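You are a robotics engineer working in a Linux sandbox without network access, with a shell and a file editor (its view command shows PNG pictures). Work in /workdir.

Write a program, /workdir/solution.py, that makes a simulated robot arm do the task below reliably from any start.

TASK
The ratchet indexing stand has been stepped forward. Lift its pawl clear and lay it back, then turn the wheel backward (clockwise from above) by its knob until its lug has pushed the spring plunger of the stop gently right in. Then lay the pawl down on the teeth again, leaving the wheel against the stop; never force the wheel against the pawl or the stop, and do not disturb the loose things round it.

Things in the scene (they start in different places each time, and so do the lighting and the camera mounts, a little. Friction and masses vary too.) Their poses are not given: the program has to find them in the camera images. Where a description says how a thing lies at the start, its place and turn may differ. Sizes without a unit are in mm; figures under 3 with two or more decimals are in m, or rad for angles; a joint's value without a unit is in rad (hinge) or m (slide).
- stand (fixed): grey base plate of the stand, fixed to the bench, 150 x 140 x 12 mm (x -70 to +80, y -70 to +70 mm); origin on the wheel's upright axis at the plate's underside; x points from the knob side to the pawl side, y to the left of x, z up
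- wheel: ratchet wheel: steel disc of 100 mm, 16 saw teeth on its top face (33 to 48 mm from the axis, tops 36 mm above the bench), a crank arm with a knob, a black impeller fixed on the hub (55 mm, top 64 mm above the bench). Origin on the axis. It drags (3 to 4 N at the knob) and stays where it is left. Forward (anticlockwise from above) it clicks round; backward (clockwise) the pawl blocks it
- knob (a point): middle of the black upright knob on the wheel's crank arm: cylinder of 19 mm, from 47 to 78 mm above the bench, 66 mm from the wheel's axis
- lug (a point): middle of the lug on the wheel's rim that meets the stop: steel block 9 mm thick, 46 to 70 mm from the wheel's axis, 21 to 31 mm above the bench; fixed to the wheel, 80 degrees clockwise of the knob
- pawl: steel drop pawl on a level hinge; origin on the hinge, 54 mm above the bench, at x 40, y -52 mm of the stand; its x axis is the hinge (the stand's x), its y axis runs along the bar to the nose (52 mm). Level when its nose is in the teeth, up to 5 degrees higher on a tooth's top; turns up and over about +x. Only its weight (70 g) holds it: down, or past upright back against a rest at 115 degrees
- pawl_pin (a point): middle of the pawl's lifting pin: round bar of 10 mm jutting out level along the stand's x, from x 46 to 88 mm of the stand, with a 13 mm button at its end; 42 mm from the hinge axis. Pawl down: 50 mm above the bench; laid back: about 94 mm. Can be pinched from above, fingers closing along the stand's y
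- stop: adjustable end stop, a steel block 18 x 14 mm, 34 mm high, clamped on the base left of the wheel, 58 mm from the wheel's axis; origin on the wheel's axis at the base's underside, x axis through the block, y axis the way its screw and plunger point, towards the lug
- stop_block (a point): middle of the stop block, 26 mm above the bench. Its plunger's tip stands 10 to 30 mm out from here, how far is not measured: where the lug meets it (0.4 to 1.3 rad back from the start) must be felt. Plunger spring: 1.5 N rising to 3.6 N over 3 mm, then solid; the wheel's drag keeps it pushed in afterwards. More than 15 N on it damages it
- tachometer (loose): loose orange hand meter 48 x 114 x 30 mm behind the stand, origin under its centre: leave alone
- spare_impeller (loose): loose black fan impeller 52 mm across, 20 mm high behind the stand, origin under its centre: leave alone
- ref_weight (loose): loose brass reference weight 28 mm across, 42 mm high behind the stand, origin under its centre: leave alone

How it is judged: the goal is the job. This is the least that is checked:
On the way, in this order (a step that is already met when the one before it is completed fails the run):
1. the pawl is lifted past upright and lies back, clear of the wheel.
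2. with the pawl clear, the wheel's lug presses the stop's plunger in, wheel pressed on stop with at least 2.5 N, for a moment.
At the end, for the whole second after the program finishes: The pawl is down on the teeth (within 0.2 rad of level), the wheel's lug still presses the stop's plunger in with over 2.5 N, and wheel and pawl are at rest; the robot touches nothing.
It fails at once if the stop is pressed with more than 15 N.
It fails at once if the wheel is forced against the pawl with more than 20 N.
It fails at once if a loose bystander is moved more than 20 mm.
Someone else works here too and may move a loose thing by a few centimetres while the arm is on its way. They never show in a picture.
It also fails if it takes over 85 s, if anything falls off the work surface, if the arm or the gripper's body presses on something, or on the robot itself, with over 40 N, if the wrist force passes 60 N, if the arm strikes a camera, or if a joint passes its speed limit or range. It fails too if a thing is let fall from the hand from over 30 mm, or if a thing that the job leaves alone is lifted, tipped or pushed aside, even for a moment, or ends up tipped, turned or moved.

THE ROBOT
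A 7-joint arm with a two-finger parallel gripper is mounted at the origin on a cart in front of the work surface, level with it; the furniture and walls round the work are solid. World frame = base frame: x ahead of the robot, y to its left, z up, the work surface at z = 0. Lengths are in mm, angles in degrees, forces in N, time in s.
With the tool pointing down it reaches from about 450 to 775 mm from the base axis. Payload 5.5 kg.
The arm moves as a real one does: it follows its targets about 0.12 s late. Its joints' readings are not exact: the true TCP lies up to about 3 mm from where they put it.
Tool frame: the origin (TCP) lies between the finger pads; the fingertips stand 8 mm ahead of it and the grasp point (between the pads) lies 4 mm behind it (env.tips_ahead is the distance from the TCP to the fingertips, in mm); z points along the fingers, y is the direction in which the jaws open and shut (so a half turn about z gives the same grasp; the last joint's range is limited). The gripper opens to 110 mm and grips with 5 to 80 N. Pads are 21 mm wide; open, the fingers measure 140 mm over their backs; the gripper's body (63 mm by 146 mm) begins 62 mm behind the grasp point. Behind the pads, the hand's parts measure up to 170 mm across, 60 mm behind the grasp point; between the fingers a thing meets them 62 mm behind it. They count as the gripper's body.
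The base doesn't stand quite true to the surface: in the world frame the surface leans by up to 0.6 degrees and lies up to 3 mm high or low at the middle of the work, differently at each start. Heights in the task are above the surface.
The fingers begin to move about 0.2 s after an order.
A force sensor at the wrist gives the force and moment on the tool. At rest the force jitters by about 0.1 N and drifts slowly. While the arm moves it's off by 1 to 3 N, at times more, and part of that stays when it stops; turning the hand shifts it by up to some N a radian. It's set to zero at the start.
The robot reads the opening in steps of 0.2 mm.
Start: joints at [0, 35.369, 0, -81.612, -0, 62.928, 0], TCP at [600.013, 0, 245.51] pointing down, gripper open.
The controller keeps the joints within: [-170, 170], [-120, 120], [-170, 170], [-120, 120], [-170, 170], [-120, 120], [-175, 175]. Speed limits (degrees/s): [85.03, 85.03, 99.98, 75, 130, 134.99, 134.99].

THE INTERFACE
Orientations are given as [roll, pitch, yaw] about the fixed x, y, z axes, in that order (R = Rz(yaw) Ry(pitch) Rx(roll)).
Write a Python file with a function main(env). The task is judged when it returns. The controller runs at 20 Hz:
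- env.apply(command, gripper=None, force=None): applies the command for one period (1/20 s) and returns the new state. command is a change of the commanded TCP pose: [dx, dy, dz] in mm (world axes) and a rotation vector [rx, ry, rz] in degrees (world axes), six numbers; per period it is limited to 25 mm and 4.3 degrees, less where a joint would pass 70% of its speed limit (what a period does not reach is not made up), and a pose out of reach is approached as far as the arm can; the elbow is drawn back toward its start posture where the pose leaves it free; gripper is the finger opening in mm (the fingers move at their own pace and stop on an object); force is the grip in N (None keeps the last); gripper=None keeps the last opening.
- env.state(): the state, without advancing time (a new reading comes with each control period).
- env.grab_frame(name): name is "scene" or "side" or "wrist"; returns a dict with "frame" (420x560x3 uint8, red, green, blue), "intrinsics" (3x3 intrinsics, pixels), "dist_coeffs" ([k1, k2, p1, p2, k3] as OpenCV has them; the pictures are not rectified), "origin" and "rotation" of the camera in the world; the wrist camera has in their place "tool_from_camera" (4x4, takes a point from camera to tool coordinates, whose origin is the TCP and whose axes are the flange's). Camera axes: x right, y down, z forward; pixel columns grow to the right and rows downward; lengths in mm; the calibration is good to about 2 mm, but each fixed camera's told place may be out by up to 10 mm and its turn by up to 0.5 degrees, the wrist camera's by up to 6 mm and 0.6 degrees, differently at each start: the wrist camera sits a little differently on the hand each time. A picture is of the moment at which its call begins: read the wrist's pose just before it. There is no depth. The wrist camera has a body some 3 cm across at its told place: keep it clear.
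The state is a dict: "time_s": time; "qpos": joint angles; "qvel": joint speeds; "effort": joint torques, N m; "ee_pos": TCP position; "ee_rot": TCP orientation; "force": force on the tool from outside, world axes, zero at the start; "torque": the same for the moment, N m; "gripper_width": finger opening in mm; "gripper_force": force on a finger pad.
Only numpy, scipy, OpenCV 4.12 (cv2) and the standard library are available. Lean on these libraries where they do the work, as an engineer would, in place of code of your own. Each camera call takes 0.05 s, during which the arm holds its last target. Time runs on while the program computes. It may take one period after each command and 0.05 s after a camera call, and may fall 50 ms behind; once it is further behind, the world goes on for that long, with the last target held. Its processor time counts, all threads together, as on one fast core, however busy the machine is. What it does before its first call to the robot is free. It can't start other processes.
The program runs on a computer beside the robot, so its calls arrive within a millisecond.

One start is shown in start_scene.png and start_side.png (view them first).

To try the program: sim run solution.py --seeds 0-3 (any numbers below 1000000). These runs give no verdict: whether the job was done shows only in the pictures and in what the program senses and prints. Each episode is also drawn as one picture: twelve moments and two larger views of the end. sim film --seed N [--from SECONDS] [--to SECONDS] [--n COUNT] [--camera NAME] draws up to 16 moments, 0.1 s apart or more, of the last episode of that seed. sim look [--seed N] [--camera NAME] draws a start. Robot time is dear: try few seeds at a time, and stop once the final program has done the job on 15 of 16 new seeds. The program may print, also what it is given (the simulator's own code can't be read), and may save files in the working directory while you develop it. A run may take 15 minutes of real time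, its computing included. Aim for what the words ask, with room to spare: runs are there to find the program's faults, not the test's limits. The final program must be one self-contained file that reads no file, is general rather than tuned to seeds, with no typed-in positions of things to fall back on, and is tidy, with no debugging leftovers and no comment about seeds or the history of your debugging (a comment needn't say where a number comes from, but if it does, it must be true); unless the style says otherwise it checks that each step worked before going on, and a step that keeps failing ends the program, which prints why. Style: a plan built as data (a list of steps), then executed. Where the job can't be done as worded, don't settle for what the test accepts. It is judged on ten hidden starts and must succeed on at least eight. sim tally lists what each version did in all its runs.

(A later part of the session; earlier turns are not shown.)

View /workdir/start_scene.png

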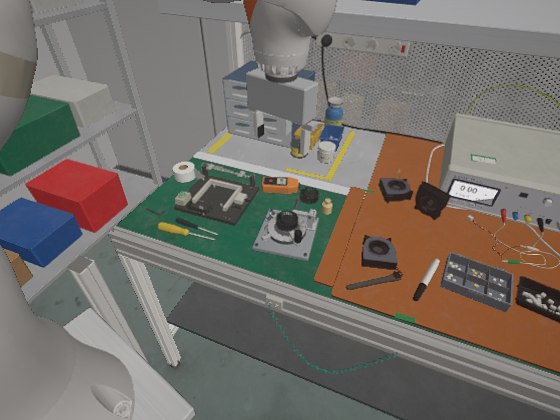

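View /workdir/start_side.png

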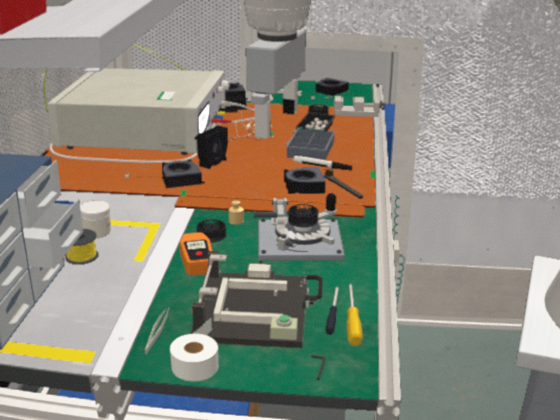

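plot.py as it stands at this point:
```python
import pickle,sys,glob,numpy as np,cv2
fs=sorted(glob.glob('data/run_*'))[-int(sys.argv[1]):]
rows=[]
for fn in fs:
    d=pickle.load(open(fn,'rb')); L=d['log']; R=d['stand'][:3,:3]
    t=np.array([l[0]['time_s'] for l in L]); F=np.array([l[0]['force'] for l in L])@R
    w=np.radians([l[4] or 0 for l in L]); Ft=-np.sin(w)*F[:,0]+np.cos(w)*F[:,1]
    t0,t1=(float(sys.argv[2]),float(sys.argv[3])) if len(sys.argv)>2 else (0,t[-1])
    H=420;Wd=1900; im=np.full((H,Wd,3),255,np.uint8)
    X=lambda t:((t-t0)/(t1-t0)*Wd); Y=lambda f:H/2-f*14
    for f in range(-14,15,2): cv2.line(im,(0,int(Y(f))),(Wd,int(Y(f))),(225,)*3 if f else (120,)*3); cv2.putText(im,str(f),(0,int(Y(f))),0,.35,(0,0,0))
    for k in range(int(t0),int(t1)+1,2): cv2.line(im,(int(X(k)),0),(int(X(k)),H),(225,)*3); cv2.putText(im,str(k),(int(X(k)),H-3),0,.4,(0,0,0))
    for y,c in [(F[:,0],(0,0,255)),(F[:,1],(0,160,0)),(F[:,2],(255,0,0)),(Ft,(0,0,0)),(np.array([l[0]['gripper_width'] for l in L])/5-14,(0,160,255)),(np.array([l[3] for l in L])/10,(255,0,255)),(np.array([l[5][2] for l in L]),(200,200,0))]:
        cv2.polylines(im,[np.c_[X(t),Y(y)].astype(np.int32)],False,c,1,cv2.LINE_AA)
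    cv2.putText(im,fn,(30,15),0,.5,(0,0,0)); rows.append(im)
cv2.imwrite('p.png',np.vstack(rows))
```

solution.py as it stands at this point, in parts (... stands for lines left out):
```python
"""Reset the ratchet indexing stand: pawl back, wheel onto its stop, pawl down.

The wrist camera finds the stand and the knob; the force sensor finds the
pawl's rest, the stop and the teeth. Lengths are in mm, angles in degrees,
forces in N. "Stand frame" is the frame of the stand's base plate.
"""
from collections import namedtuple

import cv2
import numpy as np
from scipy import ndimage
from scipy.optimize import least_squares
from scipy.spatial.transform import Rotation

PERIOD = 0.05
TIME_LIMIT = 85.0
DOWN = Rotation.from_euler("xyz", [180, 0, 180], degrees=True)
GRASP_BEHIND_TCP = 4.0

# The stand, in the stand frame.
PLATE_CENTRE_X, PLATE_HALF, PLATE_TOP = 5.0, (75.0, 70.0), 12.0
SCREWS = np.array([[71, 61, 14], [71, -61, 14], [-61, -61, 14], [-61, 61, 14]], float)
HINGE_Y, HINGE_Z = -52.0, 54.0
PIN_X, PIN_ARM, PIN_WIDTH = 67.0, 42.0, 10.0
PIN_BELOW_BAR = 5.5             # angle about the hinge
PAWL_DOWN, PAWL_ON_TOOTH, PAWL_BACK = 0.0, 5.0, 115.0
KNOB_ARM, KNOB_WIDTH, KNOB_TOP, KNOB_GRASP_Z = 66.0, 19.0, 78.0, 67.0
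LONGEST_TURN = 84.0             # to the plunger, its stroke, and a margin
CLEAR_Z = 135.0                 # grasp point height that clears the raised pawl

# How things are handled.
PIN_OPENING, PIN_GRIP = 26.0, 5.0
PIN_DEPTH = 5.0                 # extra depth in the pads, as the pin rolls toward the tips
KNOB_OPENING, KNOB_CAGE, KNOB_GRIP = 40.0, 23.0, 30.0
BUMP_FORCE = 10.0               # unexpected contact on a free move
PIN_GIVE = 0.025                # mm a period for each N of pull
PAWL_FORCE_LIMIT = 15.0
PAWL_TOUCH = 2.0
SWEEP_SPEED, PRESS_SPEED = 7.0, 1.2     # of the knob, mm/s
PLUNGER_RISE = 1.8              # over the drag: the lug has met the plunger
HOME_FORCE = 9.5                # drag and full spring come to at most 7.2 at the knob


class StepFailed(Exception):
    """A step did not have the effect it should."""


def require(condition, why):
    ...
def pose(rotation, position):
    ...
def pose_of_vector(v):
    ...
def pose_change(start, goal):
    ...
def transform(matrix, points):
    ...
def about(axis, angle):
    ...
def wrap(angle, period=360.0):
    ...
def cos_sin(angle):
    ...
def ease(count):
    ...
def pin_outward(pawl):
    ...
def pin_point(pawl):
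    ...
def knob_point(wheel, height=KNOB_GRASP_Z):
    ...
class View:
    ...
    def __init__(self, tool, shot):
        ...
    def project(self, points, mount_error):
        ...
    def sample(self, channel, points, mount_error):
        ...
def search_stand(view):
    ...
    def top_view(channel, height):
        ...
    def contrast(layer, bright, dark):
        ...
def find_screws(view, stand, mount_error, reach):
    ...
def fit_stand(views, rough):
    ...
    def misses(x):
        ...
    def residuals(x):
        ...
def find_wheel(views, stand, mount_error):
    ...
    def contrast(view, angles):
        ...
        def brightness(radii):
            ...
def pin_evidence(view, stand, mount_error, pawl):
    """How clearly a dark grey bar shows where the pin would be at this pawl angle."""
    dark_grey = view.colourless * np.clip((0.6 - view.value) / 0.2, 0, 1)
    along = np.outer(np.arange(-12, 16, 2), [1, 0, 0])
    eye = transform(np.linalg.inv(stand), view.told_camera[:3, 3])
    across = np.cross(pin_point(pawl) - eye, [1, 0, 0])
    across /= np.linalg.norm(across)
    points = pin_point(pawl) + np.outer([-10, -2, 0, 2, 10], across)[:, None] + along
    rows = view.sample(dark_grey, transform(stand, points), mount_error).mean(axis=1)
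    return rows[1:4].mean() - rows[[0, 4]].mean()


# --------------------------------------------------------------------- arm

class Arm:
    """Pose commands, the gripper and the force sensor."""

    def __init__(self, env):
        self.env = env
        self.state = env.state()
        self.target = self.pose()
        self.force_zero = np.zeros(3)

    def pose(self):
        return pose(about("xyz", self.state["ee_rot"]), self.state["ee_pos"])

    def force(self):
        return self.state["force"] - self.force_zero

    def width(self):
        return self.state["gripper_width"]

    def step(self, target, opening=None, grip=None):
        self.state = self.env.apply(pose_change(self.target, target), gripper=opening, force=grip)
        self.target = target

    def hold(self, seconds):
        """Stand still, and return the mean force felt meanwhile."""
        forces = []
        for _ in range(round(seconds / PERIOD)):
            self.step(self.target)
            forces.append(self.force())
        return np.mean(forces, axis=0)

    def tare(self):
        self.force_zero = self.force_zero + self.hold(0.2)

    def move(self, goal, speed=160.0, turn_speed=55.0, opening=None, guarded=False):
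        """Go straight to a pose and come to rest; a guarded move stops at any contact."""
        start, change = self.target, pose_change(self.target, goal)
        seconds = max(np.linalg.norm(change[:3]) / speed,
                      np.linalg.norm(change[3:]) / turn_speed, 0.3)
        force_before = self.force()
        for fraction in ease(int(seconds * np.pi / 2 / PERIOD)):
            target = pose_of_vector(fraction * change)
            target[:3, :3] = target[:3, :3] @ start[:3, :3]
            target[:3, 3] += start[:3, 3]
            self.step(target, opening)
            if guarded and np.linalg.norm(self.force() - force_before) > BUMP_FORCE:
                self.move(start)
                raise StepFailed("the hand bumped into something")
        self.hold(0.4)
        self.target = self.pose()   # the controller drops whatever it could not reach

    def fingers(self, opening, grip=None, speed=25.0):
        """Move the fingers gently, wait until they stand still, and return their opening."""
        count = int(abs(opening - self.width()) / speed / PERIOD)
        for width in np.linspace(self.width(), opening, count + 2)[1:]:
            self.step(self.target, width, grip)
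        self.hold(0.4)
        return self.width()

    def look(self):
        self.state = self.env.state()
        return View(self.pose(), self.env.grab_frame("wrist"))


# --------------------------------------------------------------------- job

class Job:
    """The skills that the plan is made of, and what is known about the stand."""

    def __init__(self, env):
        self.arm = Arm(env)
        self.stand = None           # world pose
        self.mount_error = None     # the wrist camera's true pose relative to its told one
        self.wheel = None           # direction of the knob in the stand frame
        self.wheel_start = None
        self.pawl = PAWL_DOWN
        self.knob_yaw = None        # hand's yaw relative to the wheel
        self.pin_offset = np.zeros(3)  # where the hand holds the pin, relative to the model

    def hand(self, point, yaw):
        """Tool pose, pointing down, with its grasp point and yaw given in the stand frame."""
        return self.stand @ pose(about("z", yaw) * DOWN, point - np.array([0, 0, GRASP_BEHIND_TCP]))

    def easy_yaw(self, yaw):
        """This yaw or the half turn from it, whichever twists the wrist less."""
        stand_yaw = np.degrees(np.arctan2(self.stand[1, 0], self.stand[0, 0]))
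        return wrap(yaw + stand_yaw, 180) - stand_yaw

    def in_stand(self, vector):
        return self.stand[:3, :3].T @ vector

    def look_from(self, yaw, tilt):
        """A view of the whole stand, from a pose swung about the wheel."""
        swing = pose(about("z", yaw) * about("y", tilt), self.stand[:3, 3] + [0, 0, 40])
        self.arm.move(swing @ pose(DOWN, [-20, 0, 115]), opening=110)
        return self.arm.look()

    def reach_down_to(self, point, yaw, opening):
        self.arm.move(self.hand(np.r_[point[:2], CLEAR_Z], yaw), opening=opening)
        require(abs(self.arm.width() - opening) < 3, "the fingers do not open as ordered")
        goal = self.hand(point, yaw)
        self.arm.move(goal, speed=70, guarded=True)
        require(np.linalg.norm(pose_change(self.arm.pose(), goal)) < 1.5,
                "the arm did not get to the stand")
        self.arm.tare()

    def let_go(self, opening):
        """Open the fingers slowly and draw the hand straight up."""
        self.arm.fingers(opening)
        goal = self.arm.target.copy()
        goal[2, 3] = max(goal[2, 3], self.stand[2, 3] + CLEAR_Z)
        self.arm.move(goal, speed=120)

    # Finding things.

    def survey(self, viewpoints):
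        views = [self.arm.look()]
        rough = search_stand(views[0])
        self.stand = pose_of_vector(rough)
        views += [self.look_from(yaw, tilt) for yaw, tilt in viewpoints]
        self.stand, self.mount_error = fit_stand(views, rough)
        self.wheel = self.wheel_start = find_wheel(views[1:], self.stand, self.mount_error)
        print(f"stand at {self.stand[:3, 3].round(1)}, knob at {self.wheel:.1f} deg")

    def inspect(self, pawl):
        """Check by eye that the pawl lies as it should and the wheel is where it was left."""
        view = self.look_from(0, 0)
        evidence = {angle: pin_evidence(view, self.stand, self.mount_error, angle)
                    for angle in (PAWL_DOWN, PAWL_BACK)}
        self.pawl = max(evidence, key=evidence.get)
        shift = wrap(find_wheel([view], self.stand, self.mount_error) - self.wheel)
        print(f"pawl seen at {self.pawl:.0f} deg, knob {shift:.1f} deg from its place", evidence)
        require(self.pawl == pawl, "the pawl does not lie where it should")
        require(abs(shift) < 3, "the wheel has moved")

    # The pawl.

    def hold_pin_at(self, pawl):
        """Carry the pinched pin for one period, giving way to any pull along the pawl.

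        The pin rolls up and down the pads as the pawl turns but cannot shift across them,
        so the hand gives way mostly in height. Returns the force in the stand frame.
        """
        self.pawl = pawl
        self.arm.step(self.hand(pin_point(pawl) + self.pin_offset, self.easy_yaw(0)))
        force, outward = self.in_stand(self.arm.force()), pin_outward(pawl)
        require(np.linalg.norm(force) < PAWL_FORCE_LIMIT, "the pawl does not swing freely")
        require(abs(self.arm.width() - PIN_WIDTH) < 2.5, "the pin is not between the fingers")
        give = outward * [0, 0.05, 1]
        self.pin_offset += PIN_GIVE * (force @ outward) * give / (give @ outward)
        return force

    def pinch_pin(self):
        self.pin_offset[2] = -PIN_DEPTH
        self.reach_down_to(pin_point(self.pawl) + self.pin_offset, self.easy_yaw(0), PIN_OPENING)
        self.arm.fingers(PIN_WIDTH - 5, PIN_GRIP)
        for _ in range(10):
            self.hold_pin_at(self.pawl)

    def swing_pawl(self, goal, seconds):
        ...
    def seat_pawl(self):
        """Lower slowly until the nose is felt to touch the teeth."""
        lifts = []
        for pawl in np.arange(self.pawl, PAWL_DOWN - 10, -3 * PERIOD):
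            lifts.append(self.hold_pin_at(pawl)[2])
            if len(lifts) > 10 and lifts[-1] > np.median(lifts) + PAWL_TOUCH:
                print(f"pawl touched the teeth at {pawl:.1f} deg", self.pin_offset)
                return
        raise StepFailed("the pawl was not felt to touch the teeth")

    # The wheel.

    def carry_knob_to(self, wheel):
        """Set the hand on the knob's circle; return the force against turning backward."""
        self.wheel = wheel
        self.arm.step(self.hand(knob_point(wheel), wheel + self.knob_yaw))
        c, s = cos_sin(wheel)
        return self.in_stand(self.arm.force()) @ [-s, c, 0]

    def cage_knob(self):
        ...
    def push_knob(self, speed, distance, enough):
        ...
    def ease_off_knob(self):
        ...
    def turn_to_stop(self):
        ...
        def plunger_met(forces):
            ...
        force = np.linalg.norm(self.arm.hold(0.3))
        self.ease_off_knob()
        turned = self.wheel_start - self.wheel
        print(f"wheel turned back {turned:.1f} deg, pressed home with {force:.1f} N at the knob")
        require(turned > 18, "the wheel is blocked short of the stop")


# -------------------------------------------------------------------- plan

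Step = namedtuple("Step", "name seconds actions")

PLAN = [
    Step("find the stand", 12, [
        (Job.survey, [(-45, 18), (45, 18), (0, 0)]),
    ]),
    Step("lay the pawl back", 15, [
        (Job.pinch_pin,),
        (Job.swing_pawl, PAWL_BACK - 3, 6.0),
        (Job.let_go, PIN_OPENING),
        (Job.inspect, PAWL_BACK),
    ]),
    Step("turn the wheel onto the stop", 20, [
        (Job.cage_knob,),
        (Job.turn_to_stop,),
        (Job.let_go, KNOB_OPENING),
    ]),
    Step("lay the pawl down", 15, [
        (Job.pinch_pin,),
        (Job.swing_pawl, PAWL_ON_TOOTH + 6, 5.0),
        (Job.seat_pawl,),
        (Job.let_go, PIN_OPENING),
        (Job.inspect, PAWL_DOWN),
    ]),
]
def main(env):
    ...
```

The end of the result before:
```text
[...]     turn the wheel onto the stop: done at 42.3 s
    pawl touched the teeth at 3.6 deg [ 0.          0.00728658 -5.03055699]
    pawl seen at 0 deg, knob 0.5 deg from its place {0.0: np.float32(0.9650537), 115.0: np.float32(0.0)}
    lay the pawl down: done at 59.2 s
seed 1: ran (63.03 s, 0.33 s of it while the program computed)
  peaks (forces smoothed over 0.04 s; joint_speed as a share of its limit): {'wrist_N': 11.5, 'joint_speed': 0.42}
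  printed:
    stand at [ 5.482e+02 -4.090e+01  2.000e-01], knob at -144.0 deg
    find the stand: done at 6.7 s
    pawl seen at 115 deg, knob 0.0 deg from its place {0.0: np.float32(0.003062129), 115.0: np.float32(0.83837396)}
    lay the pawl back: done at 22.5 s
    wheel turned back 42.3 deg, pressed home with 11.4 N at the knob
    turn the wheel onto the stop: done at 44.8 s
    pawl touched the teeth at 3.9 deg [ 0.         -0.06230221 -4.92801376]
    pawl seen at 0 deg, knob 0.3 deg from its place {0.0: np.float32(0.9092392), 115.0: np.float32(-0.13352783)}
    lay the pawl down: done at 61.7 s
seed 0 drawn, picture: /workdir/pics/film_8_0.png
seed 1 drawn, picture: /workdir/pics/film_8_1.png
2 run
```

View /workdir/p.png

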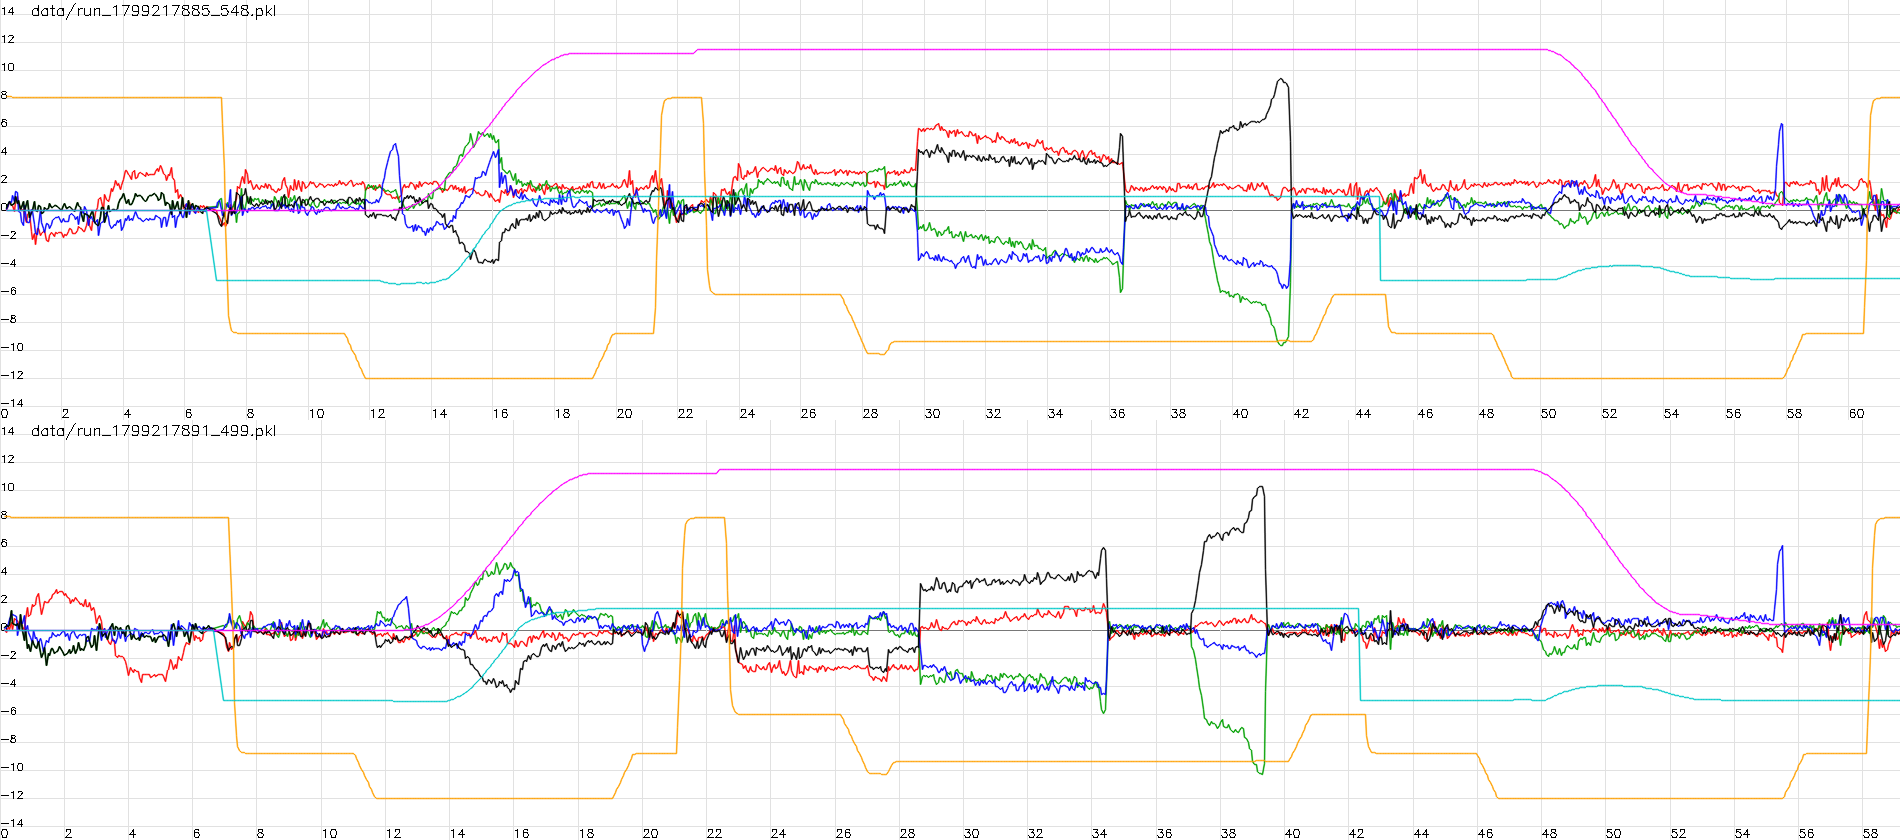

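```bash
cd /workdir; python3 - <<'E'
s=open('solution.py').read()
def rep(a,b):
    global s
    assert s.count(a)==1,a
    s=s.replace(a,b)
def between(a,b,new):
    global s
    i=s.index(a); j=s.index(b,i) if b else len(s); s=s[:i]+new+s[j:]
rep("""The wrist camera finds the stand and the knob; the force sensor finds the
pawl's rest, the stop and the teeth. Lengths are in mm, angles in degrees,
forces in N. "Stand frame" is the frame of the stand's base plate.""",
"""The wrist camera finds the stand and the knob and checks the pawl; the force
sensor finds the stop and the teeth. The job is the list PLAN at the end.
Lengths are in mm, angles in degrees, forces in N and times in s.""")
rep("TIME_LIMIT = 85.0\n","TIME_LIMIT = 85.0\nATTEMPTS = 3\n")
rep("LONGEST_TURN = 84.0             # to the plunger, its stroke, and a margin",
    "SHORTEST_TURN, LONGEST_TURN = 19.0, 84.0    # bounds on the way to the stop, with a margin\nMOST_DRAG = 4.0                 # at the knob")
rep("HOME_FORCE = 9.5                # drag and full spring come to at most 7.2 at the knob",
    "SPRING_FORCE = 7.2              # the most that drag and plunger spring ask at the knob\nHOME_FORCE = 9.5")
rep("""    dark_grey = view.colourless * np.clip((0.6 - view.value) / 0.2, 0, 1)
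""","""    bare_plate = [[(65, y, PLATE_TOP) for y in range(20, 50, 3)]]
    plate_value = np.median(view.sample(view.value, transform(stand, bare_plate), mount_error))
    dark_grey = view.colourless * np.clip((0.9 - view.value / plate_value) / 0.2, 0, 1)
""")
between("        self.stand = None ","    def hand(",'''        self.stand = None               # world pose
        self.mount_error = None         # the wrist camera's true pose relative to its told one
        self.pawl = PAWL_DOWN
        self.pin_offset = np.zeros(3)   # of the grasp point from the pin
        self.pinching = False
        self.wheel = None               # direction of the knob in the stand frame
        self.wheel_start = None
        self.wheel_left_at = None
        self.knob_yaw = None            # of the hand, relative to the wheel
        self.drag = MOST_DRAG

''')
rep("""        self.arm.fingers(opening)
        goal""","""        self.arm.fingers(opening)
        self.pinching = False
        goal""")
rep("""    # Finding things.
""",'''    def recover(self):
        """After a failure: put down whatever is held, draw back, and see how things lie."""
        if self.wheel is None:
            self.arm.move(self.arm.start)
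            return
        if self.pinching:
            with suppress(StepFailed):
                self.swing_pawl(PAWL_BACK - 3 if self.pawl > 90 else PAWL_ON_TOOTH, 3.0)
        self.let_go(max(self.arm.width(), PIN_OPENING))
        with suppress(StepFailed):
            self.observe()

    # Finding things.
''')
rep("from collections import namedtuple\n","from collections import namedtuple\nfrom contextlib import suppress\n")
rep("        self.target = self.pose()\n        self.force_zero","        self.start = self.target = self.pose()\n        self.force_zero")
rep("""        self.wheel = self.wheel_start = find_wheel(views[1:], self.stand, self.mount_error)
        print(f"stand at {self.stand[:3, 3].round(1)}, knob at {self.wheel:.1f} deg")
""","""        self.wheel = find_wheel(views[1:], self.stand, self.mount_error)
        self.wheel_start = self.wheel_left_at = self.wheel
        x, y, z = self.stand[:3, 3]
        print(f"stand at ({x:.1f}, {y:.1f}, {z:.1f}), knob at {self.wheel:.1f} deg")
""")
between("    def inspect(","    # The pawl.",'''    def observe(self):
        """Read from a picture how the pawl lies and where the wheel stands."""
        view = self.look_from(0, 0)
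        evidence, pawl = max((pin_evidence(view, self.stand, self.mount_error, angle), angle)
                             for angle in (PAWL_DOWN, PAWL_BACK))
        require(evidence > 0.3, "the pawl is seen neither down nor laid back")
        self.pawl = pawl
        self.wheel += wrap(find_wheel([view], self.stand, self.mount_error) - self.wheel)

    def inspect(self, pawl):
        """Check that the pawl lies as it should and that the wheel is where it was left."""
        self.observe()
        shift = self.wheel - self.wheel_left_at
        print(f"pawl seen {'down' if self.pawl == PAWL_DOWN else 'laid back'}, "
              f"wheel {shift:+.1f} deg from where it was left")
        require(self.pawl == pawl, "the pawl does not lie as it should")
        require(abs(shift) < 2, "the wheel has moved")

''')
rep("""        give = outward * [0, 0.05, 1]
""","""        give = np.array([0, 0.05 * outward[1], max(outward[2], 0)])
""")
rep("""        self.arm.fingers(PIN_WIDTH - 5, PIN_GRIP)
        for _ in range(10):
            self.hold_pin_at(self.pawl)
""","""        self.arm.fingers(PIN_WIDTH - 5, PIN_GRIP)
        for _ in range(10):
            self.hold_pin_at(self.pawl)
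        self.pinching = True
""")
rep("""deg", self.pin_offset)""","""deg")""")
between("    def carry_knob_to(","# -------------------------------------------------------------------- plan",'''    def forward(self):
        """The way the knob goes when the wheel turns forward, in world axes."""
        c, s = cos_sin(self.wheel)
        return self.stand[:3, :3] @ [-s, c, 0]

    def follow_knob_to(self, wheel):
        self.wheel = wheel
        self.arm.step(self.hand(knob_point(wheel), wheel + self.knob_yaw))

    def cage_knob(self):
        """Stand a pad either side of the knob, with play, so that it is pushed, not wrenched."""
        midway = self.wheel_start - LONGEST_TURN / 2
        self.knob_yaw = self.easy_yaw(midway) - midway
        self.reach_down_to(knob_point(self.wheel), self.wheel + self.knob_yaw, KNOB_OPENING)
        width = self.arm.fingers(KNOB_WIDTH - 5, PIN_GRIP)
        require(abs(width - KNOB_WIDTH) < 2.5, "the knob is not between the fingers")
        self.arm.fingers(KNOB_CAGE)
        self.arm.step(self.arm.target, KNOB_CAGE, KNOB_GRIP)
        self.arm.tare()

    def push_knob(self, speed, distance, enough):
        """Turn backward until enough(resistances so far) holds; return those resistances."""
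        forces = []
        for _ in range(int(distance / speed / PERIOD)):
            require(self.wheel > self.wheel_start - LONGEST_TURN, "the stop was not met")
            self.follow_knob_to(self.wheel - np.degrees(speed * PERIOD / KNOB_ARM))
            forces.append(self.arm.force() @ self.forward())
            if enough(forces):
                break
        return forces

    def ease_off_knob(self):
        """Draw the pushing pad back into the play, so that neither pad touches the knob."""
        lag = pose_change(self.arm.target, self.arm.pose())[:3] @ self.forward()
        back = np.degrees((lag + (KNOB_CAGE - KNOB_WIDTH) / 2) / KNOB_ARM)
        for wheel in np.linspace(self.wheel, self.wheel + back, 5)[1:]:
            self.follow_knob_to(wheel)
        self.arm.hold(0.4)

    def sweep_to_plunger(self):
        """Turn until the resistance rises, then let up and zero the sensor afresh.

        The sensor's zero wanders as the hand turns, so the rise is taken over recent readings.
        """
        def risen(forces):
            level = np.median(forces[-30:-10]) if len(forces) > 45 else self.drag
            return np.mean(forces[-2:]) > level + PLUNGER_RISE

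        forces = self.push_knob(SWEEP_SPEED, 2 * KNOB_ARM, risen)
        if len(forces) > 45:
            self.drag = np.median(forces[15:35])
        self.ease_off_knob()
        self.arm.tare()

    def turn_to_stop(self):
        """Sweep while the wheel runs free; creep from the plunger on until it is solid."""
        free = self.wheel_start - self.wheel < SHORTEST_TURN / 2
        while True:
            if free:
                self.sweep_to_plunger()
            forces = self.push_knob(PRESS_SPEED, 8, lambda forces: forces[-1] > HOME_FORCE)
            if forces[-1] > HOME_FORCE:
                break
            free = np.median(forces[-10:]) < self.drag + PLUNGER_RISE / 2
        held = self.arm.hold(0.3) @ self.forward()
        self.ease_off_knob()
        self.wheel_left_at = self.wheel
        turned = self.wheel_start - self.wheel
        print(f"wheel turned back {turned:.1f} deg against {self.drag:.1f} N of drag "
              f"and pressed home with {held:.1f} N at the knob")
        require(held > SPRING_FORCE + 1, "the plunger did not go solid")
        require(turned > SHORTEST_TURN, "the wheel is blocked short of the stop")


''')
between("Step = namedtuple",None,'''# A step's name, the least time it takes, and its skills with their arguments.
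Step = namedtuple("Step", "name seconds actions")

PLAN = [
    Step("find the stand", 7, [
        (Job.survey, [(-45, 18), (45, 18), (0, 0)]),
    ]),
    Step("lay the pawl back", 15, [
        (Job.pinch_pin,),
        (Job.swing_pawl, PAWL_BACK - 3, 6.0),
        (Job.let_go, PIN_OPENING),
        (Job.inspect, PAWL_BACK),
    ]),
    Step("turn the wheel onto the stop", 12, [
        (Job.cage_knob,),
        (Job.turn_to_stop,),
        (Job.let_go, KNOB_OPENING),
    ]),
    Step("lay the pawl down", 16, [
        (Job.pinch_pin,),
        (Job.swing_pawl, PAWL_ON_TOOTH + 6, 5.0),
        (Job.seat_pawl,),
        (Job.let_go, PIN_OPENING),
        (Job.inspect, PAWL_DOWN),
    ]),
]


def run_step(job, step):
    """Carry out a step, trying again while there is time; return why it failed, if it did."""
    for _ in range(ATTEMPTS):
        try:
            for skill, *arguments in step.actions:
                skill(job, *arguments)
            return None
        except StepFailed as failure:
            why = str(failure)
        print(f"{step.name}: {why}")
        job.recover()
        if job.arm.state["time_s"] + step.seconds > TIME_LIMIT:
            return f"{why}, and there is no time to try again"
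    return why


def main(env):
    cv2.setNumThreads(1)
    job = Job(env)
    for step in PLAN:
        why = run_step(job, step)
        if why:
            print(f"gave up, could not {step.name}: {why}")
            return
        print(f"{step.name}: done at {job.arm.state['time_s']:.1f} s")
''')
open('solution.py','w').write(s)
w=open('wrap.txt').read()
open('wrap2.txt','w').write(w.replace("    try: _main(W())\n","""    try:
        _main(W()); j=J[0]; j.wheel=j.wheel_left_at
        j.reach_down_to(knob_point(j.wheel), j.wheel + j.knob_yaw, 26); j.arm.fingers(KNOB_CAGE,KNOB_GRIP); j.arm.tare()
        j.push_knob(1.2,8,lambda f:f[-1]>9.5); j.arm.hold(.3); j.ease_off_knob()
"""))
E
cat solution.py wrap2.txt > dev.py; sim run dev.py --seeds 2-4; python3 plot.py 3
cat > an2.py <<'E'
import pickle,sys,glob,numpy as np,cv2
from solution import *
rows=[]
for fn in sorted(glob.glob('data/run_*'))[-int(sys.argv[1]):]:
    d=pickle.load(open(fn,'rb')); L=d['log']; S=d['stand']; Si=np.linalg.inv(S)
    P=transform(Si,[l[0]['ee_pos'] for l in L]); F=np.array([l[0]['force'] for l in L])@S[:3,:3]; t=np.array([l[0]['time_s'] for l in L])
    a=np.arctan2(P[:,1],P[:,0])%(2*np.pi); Ft=-np.sin(a)*F[:,0]+np.cos(a)*F[:,1]; m=(P[:,2]<64)&(P[:,0]<0)
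    x=-a*66; x-=x[m].max(); im=np.full((400,1200,3),255,np.uint8)
    for k in range(-12,1): cv2.line(im,(1150+k*90,0),(1150+k*90,400),(220,)*3); cv2.putText(im,str(k),(1150+k*90,395),0,.4,(0,0,0))
    for k in range(-2,13): cv2.line(im,(0,330-k*25),(1200,330-k*25),(220,)*3); cv2.putText(im,str(k),(0,330-k*25),0,.4,(0,0,0))
    late=t>t[-1]-8
    for mm,c in((m&~late,(255,0,0)),(m&late,(0,0,255))):
        if mm.any(): cv2.polylines(im,[np.c_[1150+x[mm]*90,330-Ft[mm]*25].astype(np.int32)],False,c,1,cv2.LINE_AA)
    v=d['shots'][-1][1]['frame'][...,::-1]; rows.append(np.hstack([im,cv2.resize(v[70:330,150:410],(400,400),interpolation=cv2.INTER_CUBIC)]))
cv2.imwrite('q.png',np.vstack(rows))
E
python3 an2.py 3
```

View /workdir/p.png

View /workdir/q.png

```text
seed 2: ran (69.92 s, 0.17 s of it while the program computed)
  peaks (forces smoothed over 0.04 s; joint_speed as a share of its limit): {'wrist_N': 10.75, 'joint_speed': 0.4}
  printed:
    stand at (558.5, -33.2, -0.9), knob at -143.2 deg
    find the stand: done at 6.6 s
    pawl seen laid back, wheel +0.2 deg from where it was left
    lay the pawl back: done at 22.2 s
    wheel turned back 50.1 deg against 4.5 N of drag and pressed home with 10.2 N at the knob
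    turn the wheel onto the stop: done at 45.0 s
    pawl touched the teeth at 4.4 deg
    pawl seen down, wheel +0.3 deg from where it was left
    lay the pawl down: done at 61.7 s
seed 3: ran (68.25 s, 0.1 s of it while the program computed)
  peaks (forces smoothed over 0.04 s; joint_speed as a share of its limit): {'wrist_N': 10.74, 'joint_speed': 0.4}
  printed:
    stand at (504.5, -28.4, -3.2), knob at -143.8 deg
    find the stand: done at 6.6 s
    pawl seen laid back, wheel +0.0 deg from where it was left
    lay the pawl back: done at 22.1 s
    wheel turned back 47.6 deg against 4.3 N of drag and pressed home with 10.3 N at the knob
    turn the wheel onto the stop: done at 43.9 s
    pawl touched the teeth at 5.7 deg
    pawl seen down, wheel +0.4 deg from where it was left
    lay the pawl down: done at 60.0 s
seed 4: ran (71.67 s, 0.37 s of it while the program computed)
  peaks (forces smoothed over 0.04 s; joint_speed as a share of its limit): {'wrist_N': 11.19, 'joint_speed': 0.41}
  printed:
    stand at (529.9, -46.2, 3.5), knob at -143.8 deg
    find the stand: done at 6.7 s
    pawl seen laid back, wheel +0.0 deg from where it was left
    lay the pawl back: done at 22.4 s
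    wheel turned back 57.8 deg against 3.9 N of drag and pressed home with 10.3 N at the knob
    turn the wheel onto the stop: done at 46.8 s
    pawl touched the teeth at 4.5 deg
    pawl seen down, wheel +0.6 deg from where it was left
    lay the pawl down: done at 63.4 s
seed 2 drawn, picture: /workdir/pics/film_11_2.png
seed 3 drawn, picture: /workdir/pics/film_11_3.png
seed 4 drawn, picture: /workdir/pics/film_11_4.png
3 run
```

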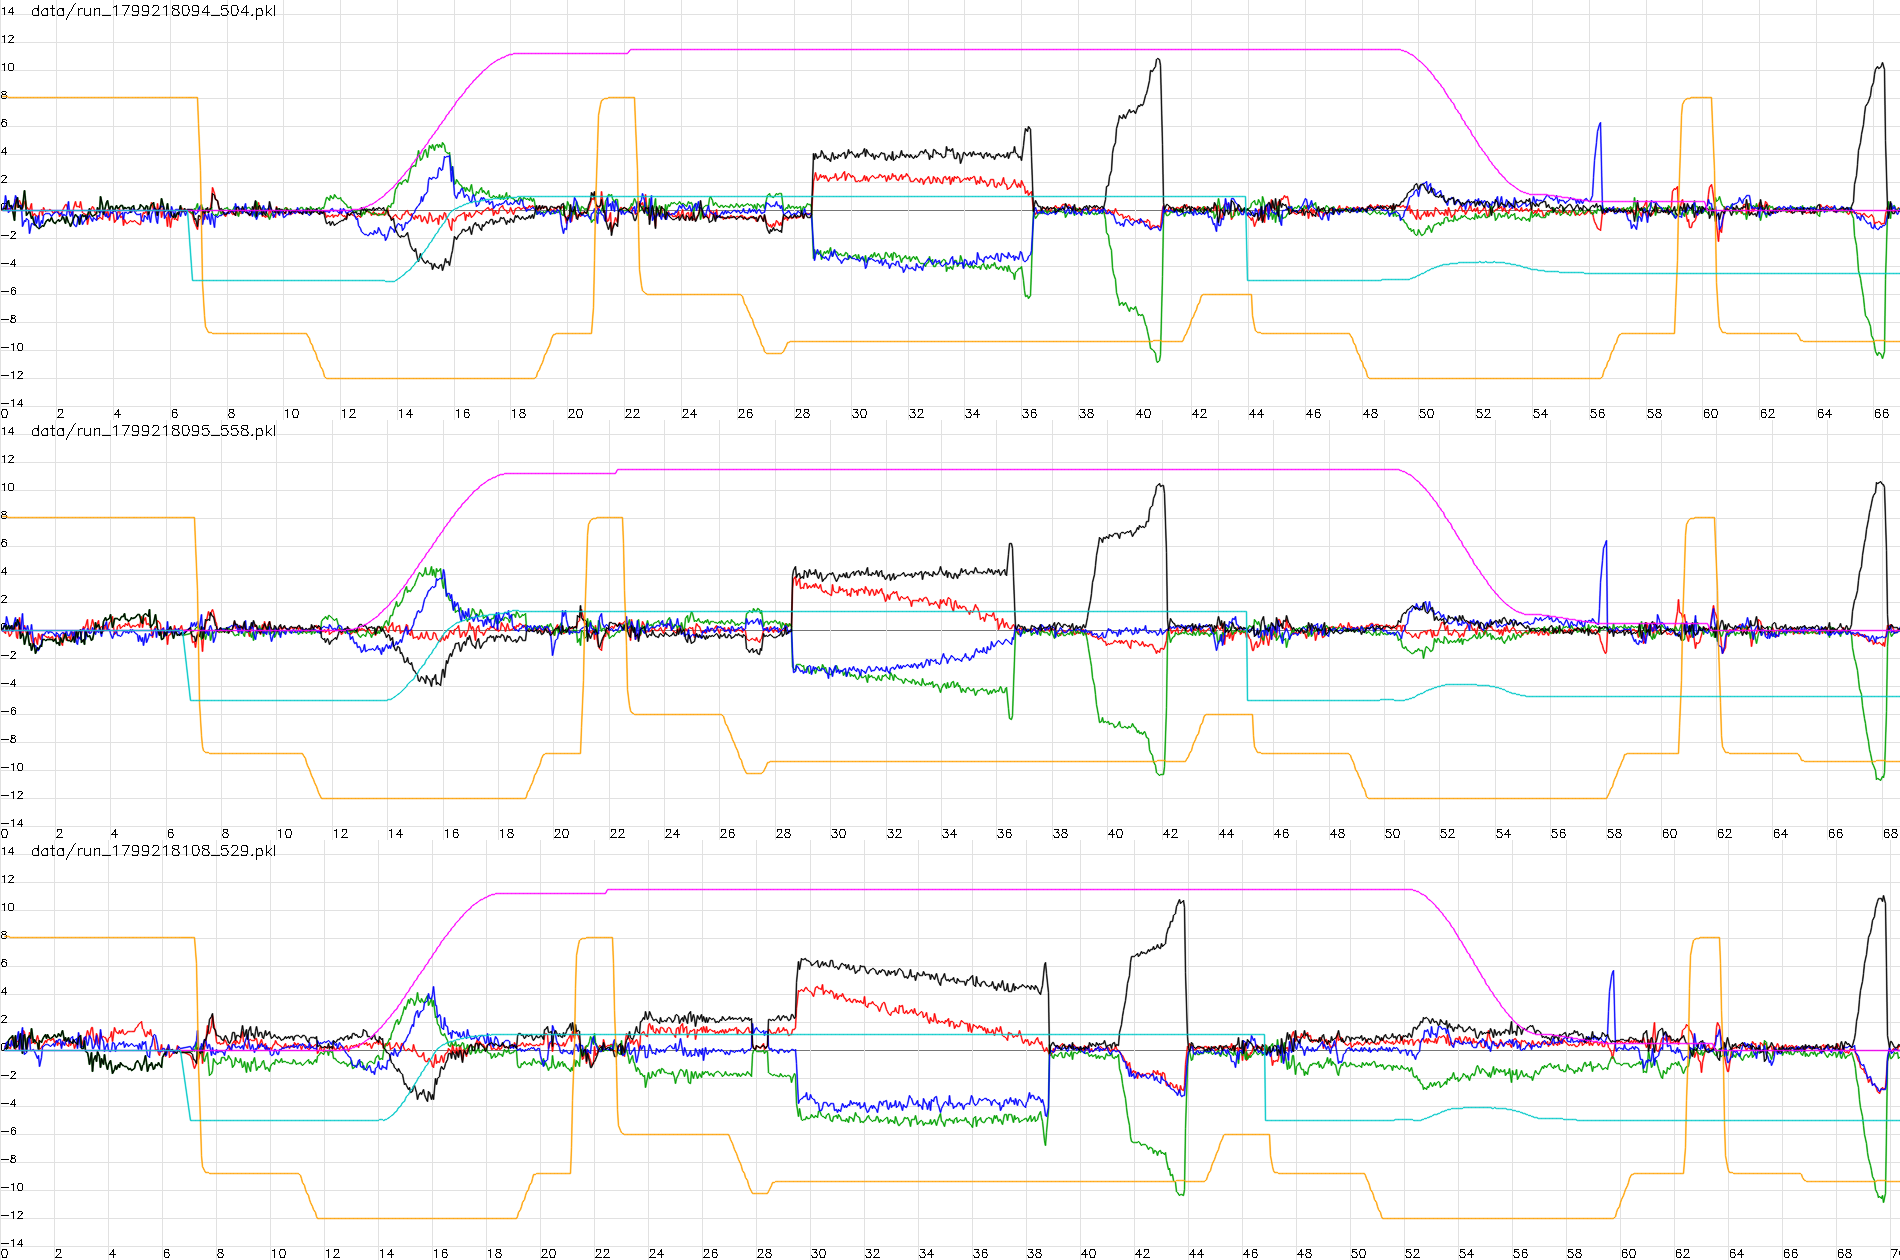

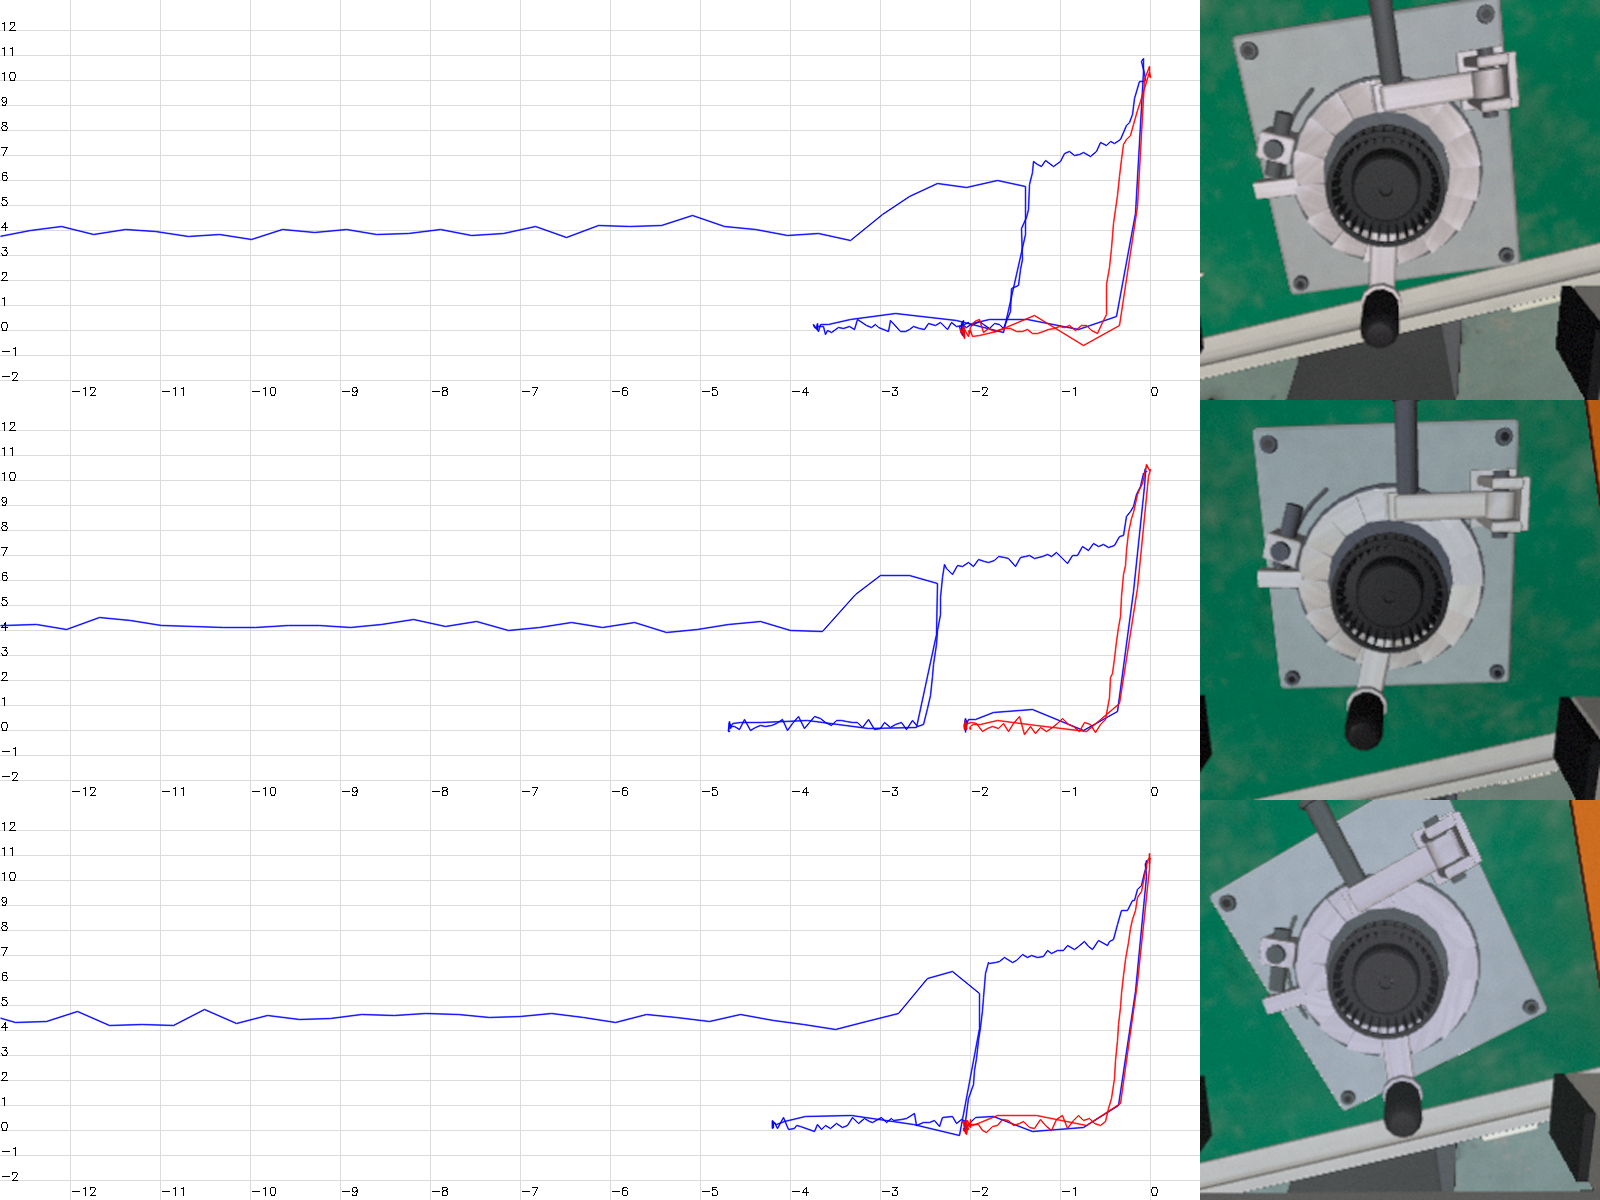

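```bash
cd /workdir; python3 - <<'E'
s=open('solution.py').read()
def rep(a,b):
    global s
    assert s.count(a)==1,a
    s=s.replace(a,b)
rep("PLUNGER_RISE = 1.8","PLUNGER_RISE = 1.6")
rep("PAWL_ON_TOOTH + 6","PAWL_ON_TOOTH + 7")
r='''        require(np.linalg.norm(force) < PAWL_FORCE_LIMIT, "the pawl does not swing freely")
        require(abs(self.arm.width() - PIN_WIDTH) < 2.5, "the pin is not between the fingers")
'''
rep(r,"")
rep("(give @ outward)\n","(give @ outward)\n"+r)
rep("""        if self.pinching:
""","""        if self.pinching:
            for _ in range(10):
                with suppress(StepFailed):
                    self.hold_pin_at(self.pawl)
""")
open('solution.py','w').write(s)
w=open('wrap.txt').read()
open('wrap3.txt','w').write(w.replace("    try: _main(W())\n","""    fired=[]
    oh=Job.hold_pin_at; of=Job.follow_knob_to
    def h(s,p):
        if s.stand[0,3]<530 and p>60 and not fired: fired.append(1); raise StepFailed('INJECTED in swing')
        return oh(s,p)
    def f(s,w):
        if s.stand[0,3]>=530 and s.wheel_start-w>25 and not fired: fired.append(1); raise StepFailed('INJECTED in sweep')
        return of(s,w)
    Job.hold_pin_at=h; Job.follow_knob_to=f
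    try: _main(W())
"""))
E
cat solution.py wrap3.txt > dev.py; sim run dev.py --seeds 0-1; python3 plot.py 2
```

View /workdir/p.png

```text
seed 0: ran (77.08 s, 0.17 s of it while the program computed)
  peaks (forces smoothed over 0.04 s; joint_speed as a share of its limit): {'wrist_N': 11.03, 'joint_speed': 0.41}
  printed:
    stand at (499.7, -31.6, 2.4), knob at -143.6 deg
    find the stand: done at 6.6 s
    lay the pawl back: INJECTED in swing
    pawl seen laid back, wheel +0.0 deg from where it was left
    lay the pawl back: done at 38.6 s
    wheel turned back 36.7 deg against 4.4 N of drag and pressed home with 10.5 N at the knob
    turn the wheel onto the stop: done at 58.4 s
    pawl touched the teeth at 3.4 deg
    pawl seen down, wheel +0.5 deg from where it was left
    lay the pawl down: done at 75.7 s
seed 1: ran (84.88 s, 0.33 s of it while the program computed)
  peaks (forces smoothed over 0.04 s; joint_speed as a share of its limit): {'wrist_N': 11.5, 'joint_speed': 0.42}
  printed:
    stand at (548.2, -40.9, 0.2), knob at -144.0 deg
    find the stand: done at 6.7 s
    pawl seen laid back, wheel +0.0 deg from where it was left
    lay the pawl back: done at 22.5 s
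    turn the wheel onto the stop: INJECTED in sweep
    wheel turned back 42.3 deg against 4.0 N of drag and pressed home with 10.2 N at the knob
    turn the wheel onto the stop: done at 66.0 s
    pawl touched the teeth at 3.1 deg
    pawl seen down, wheel +0.3 deg from where it was left
    lay the pawl down: done at 83.5 s
seed 0 drawn, picture: /workdir/pics/film_13_0.png
seed 1 drawn, picture: /workdir/pics/film_13_1.png
2 run
```

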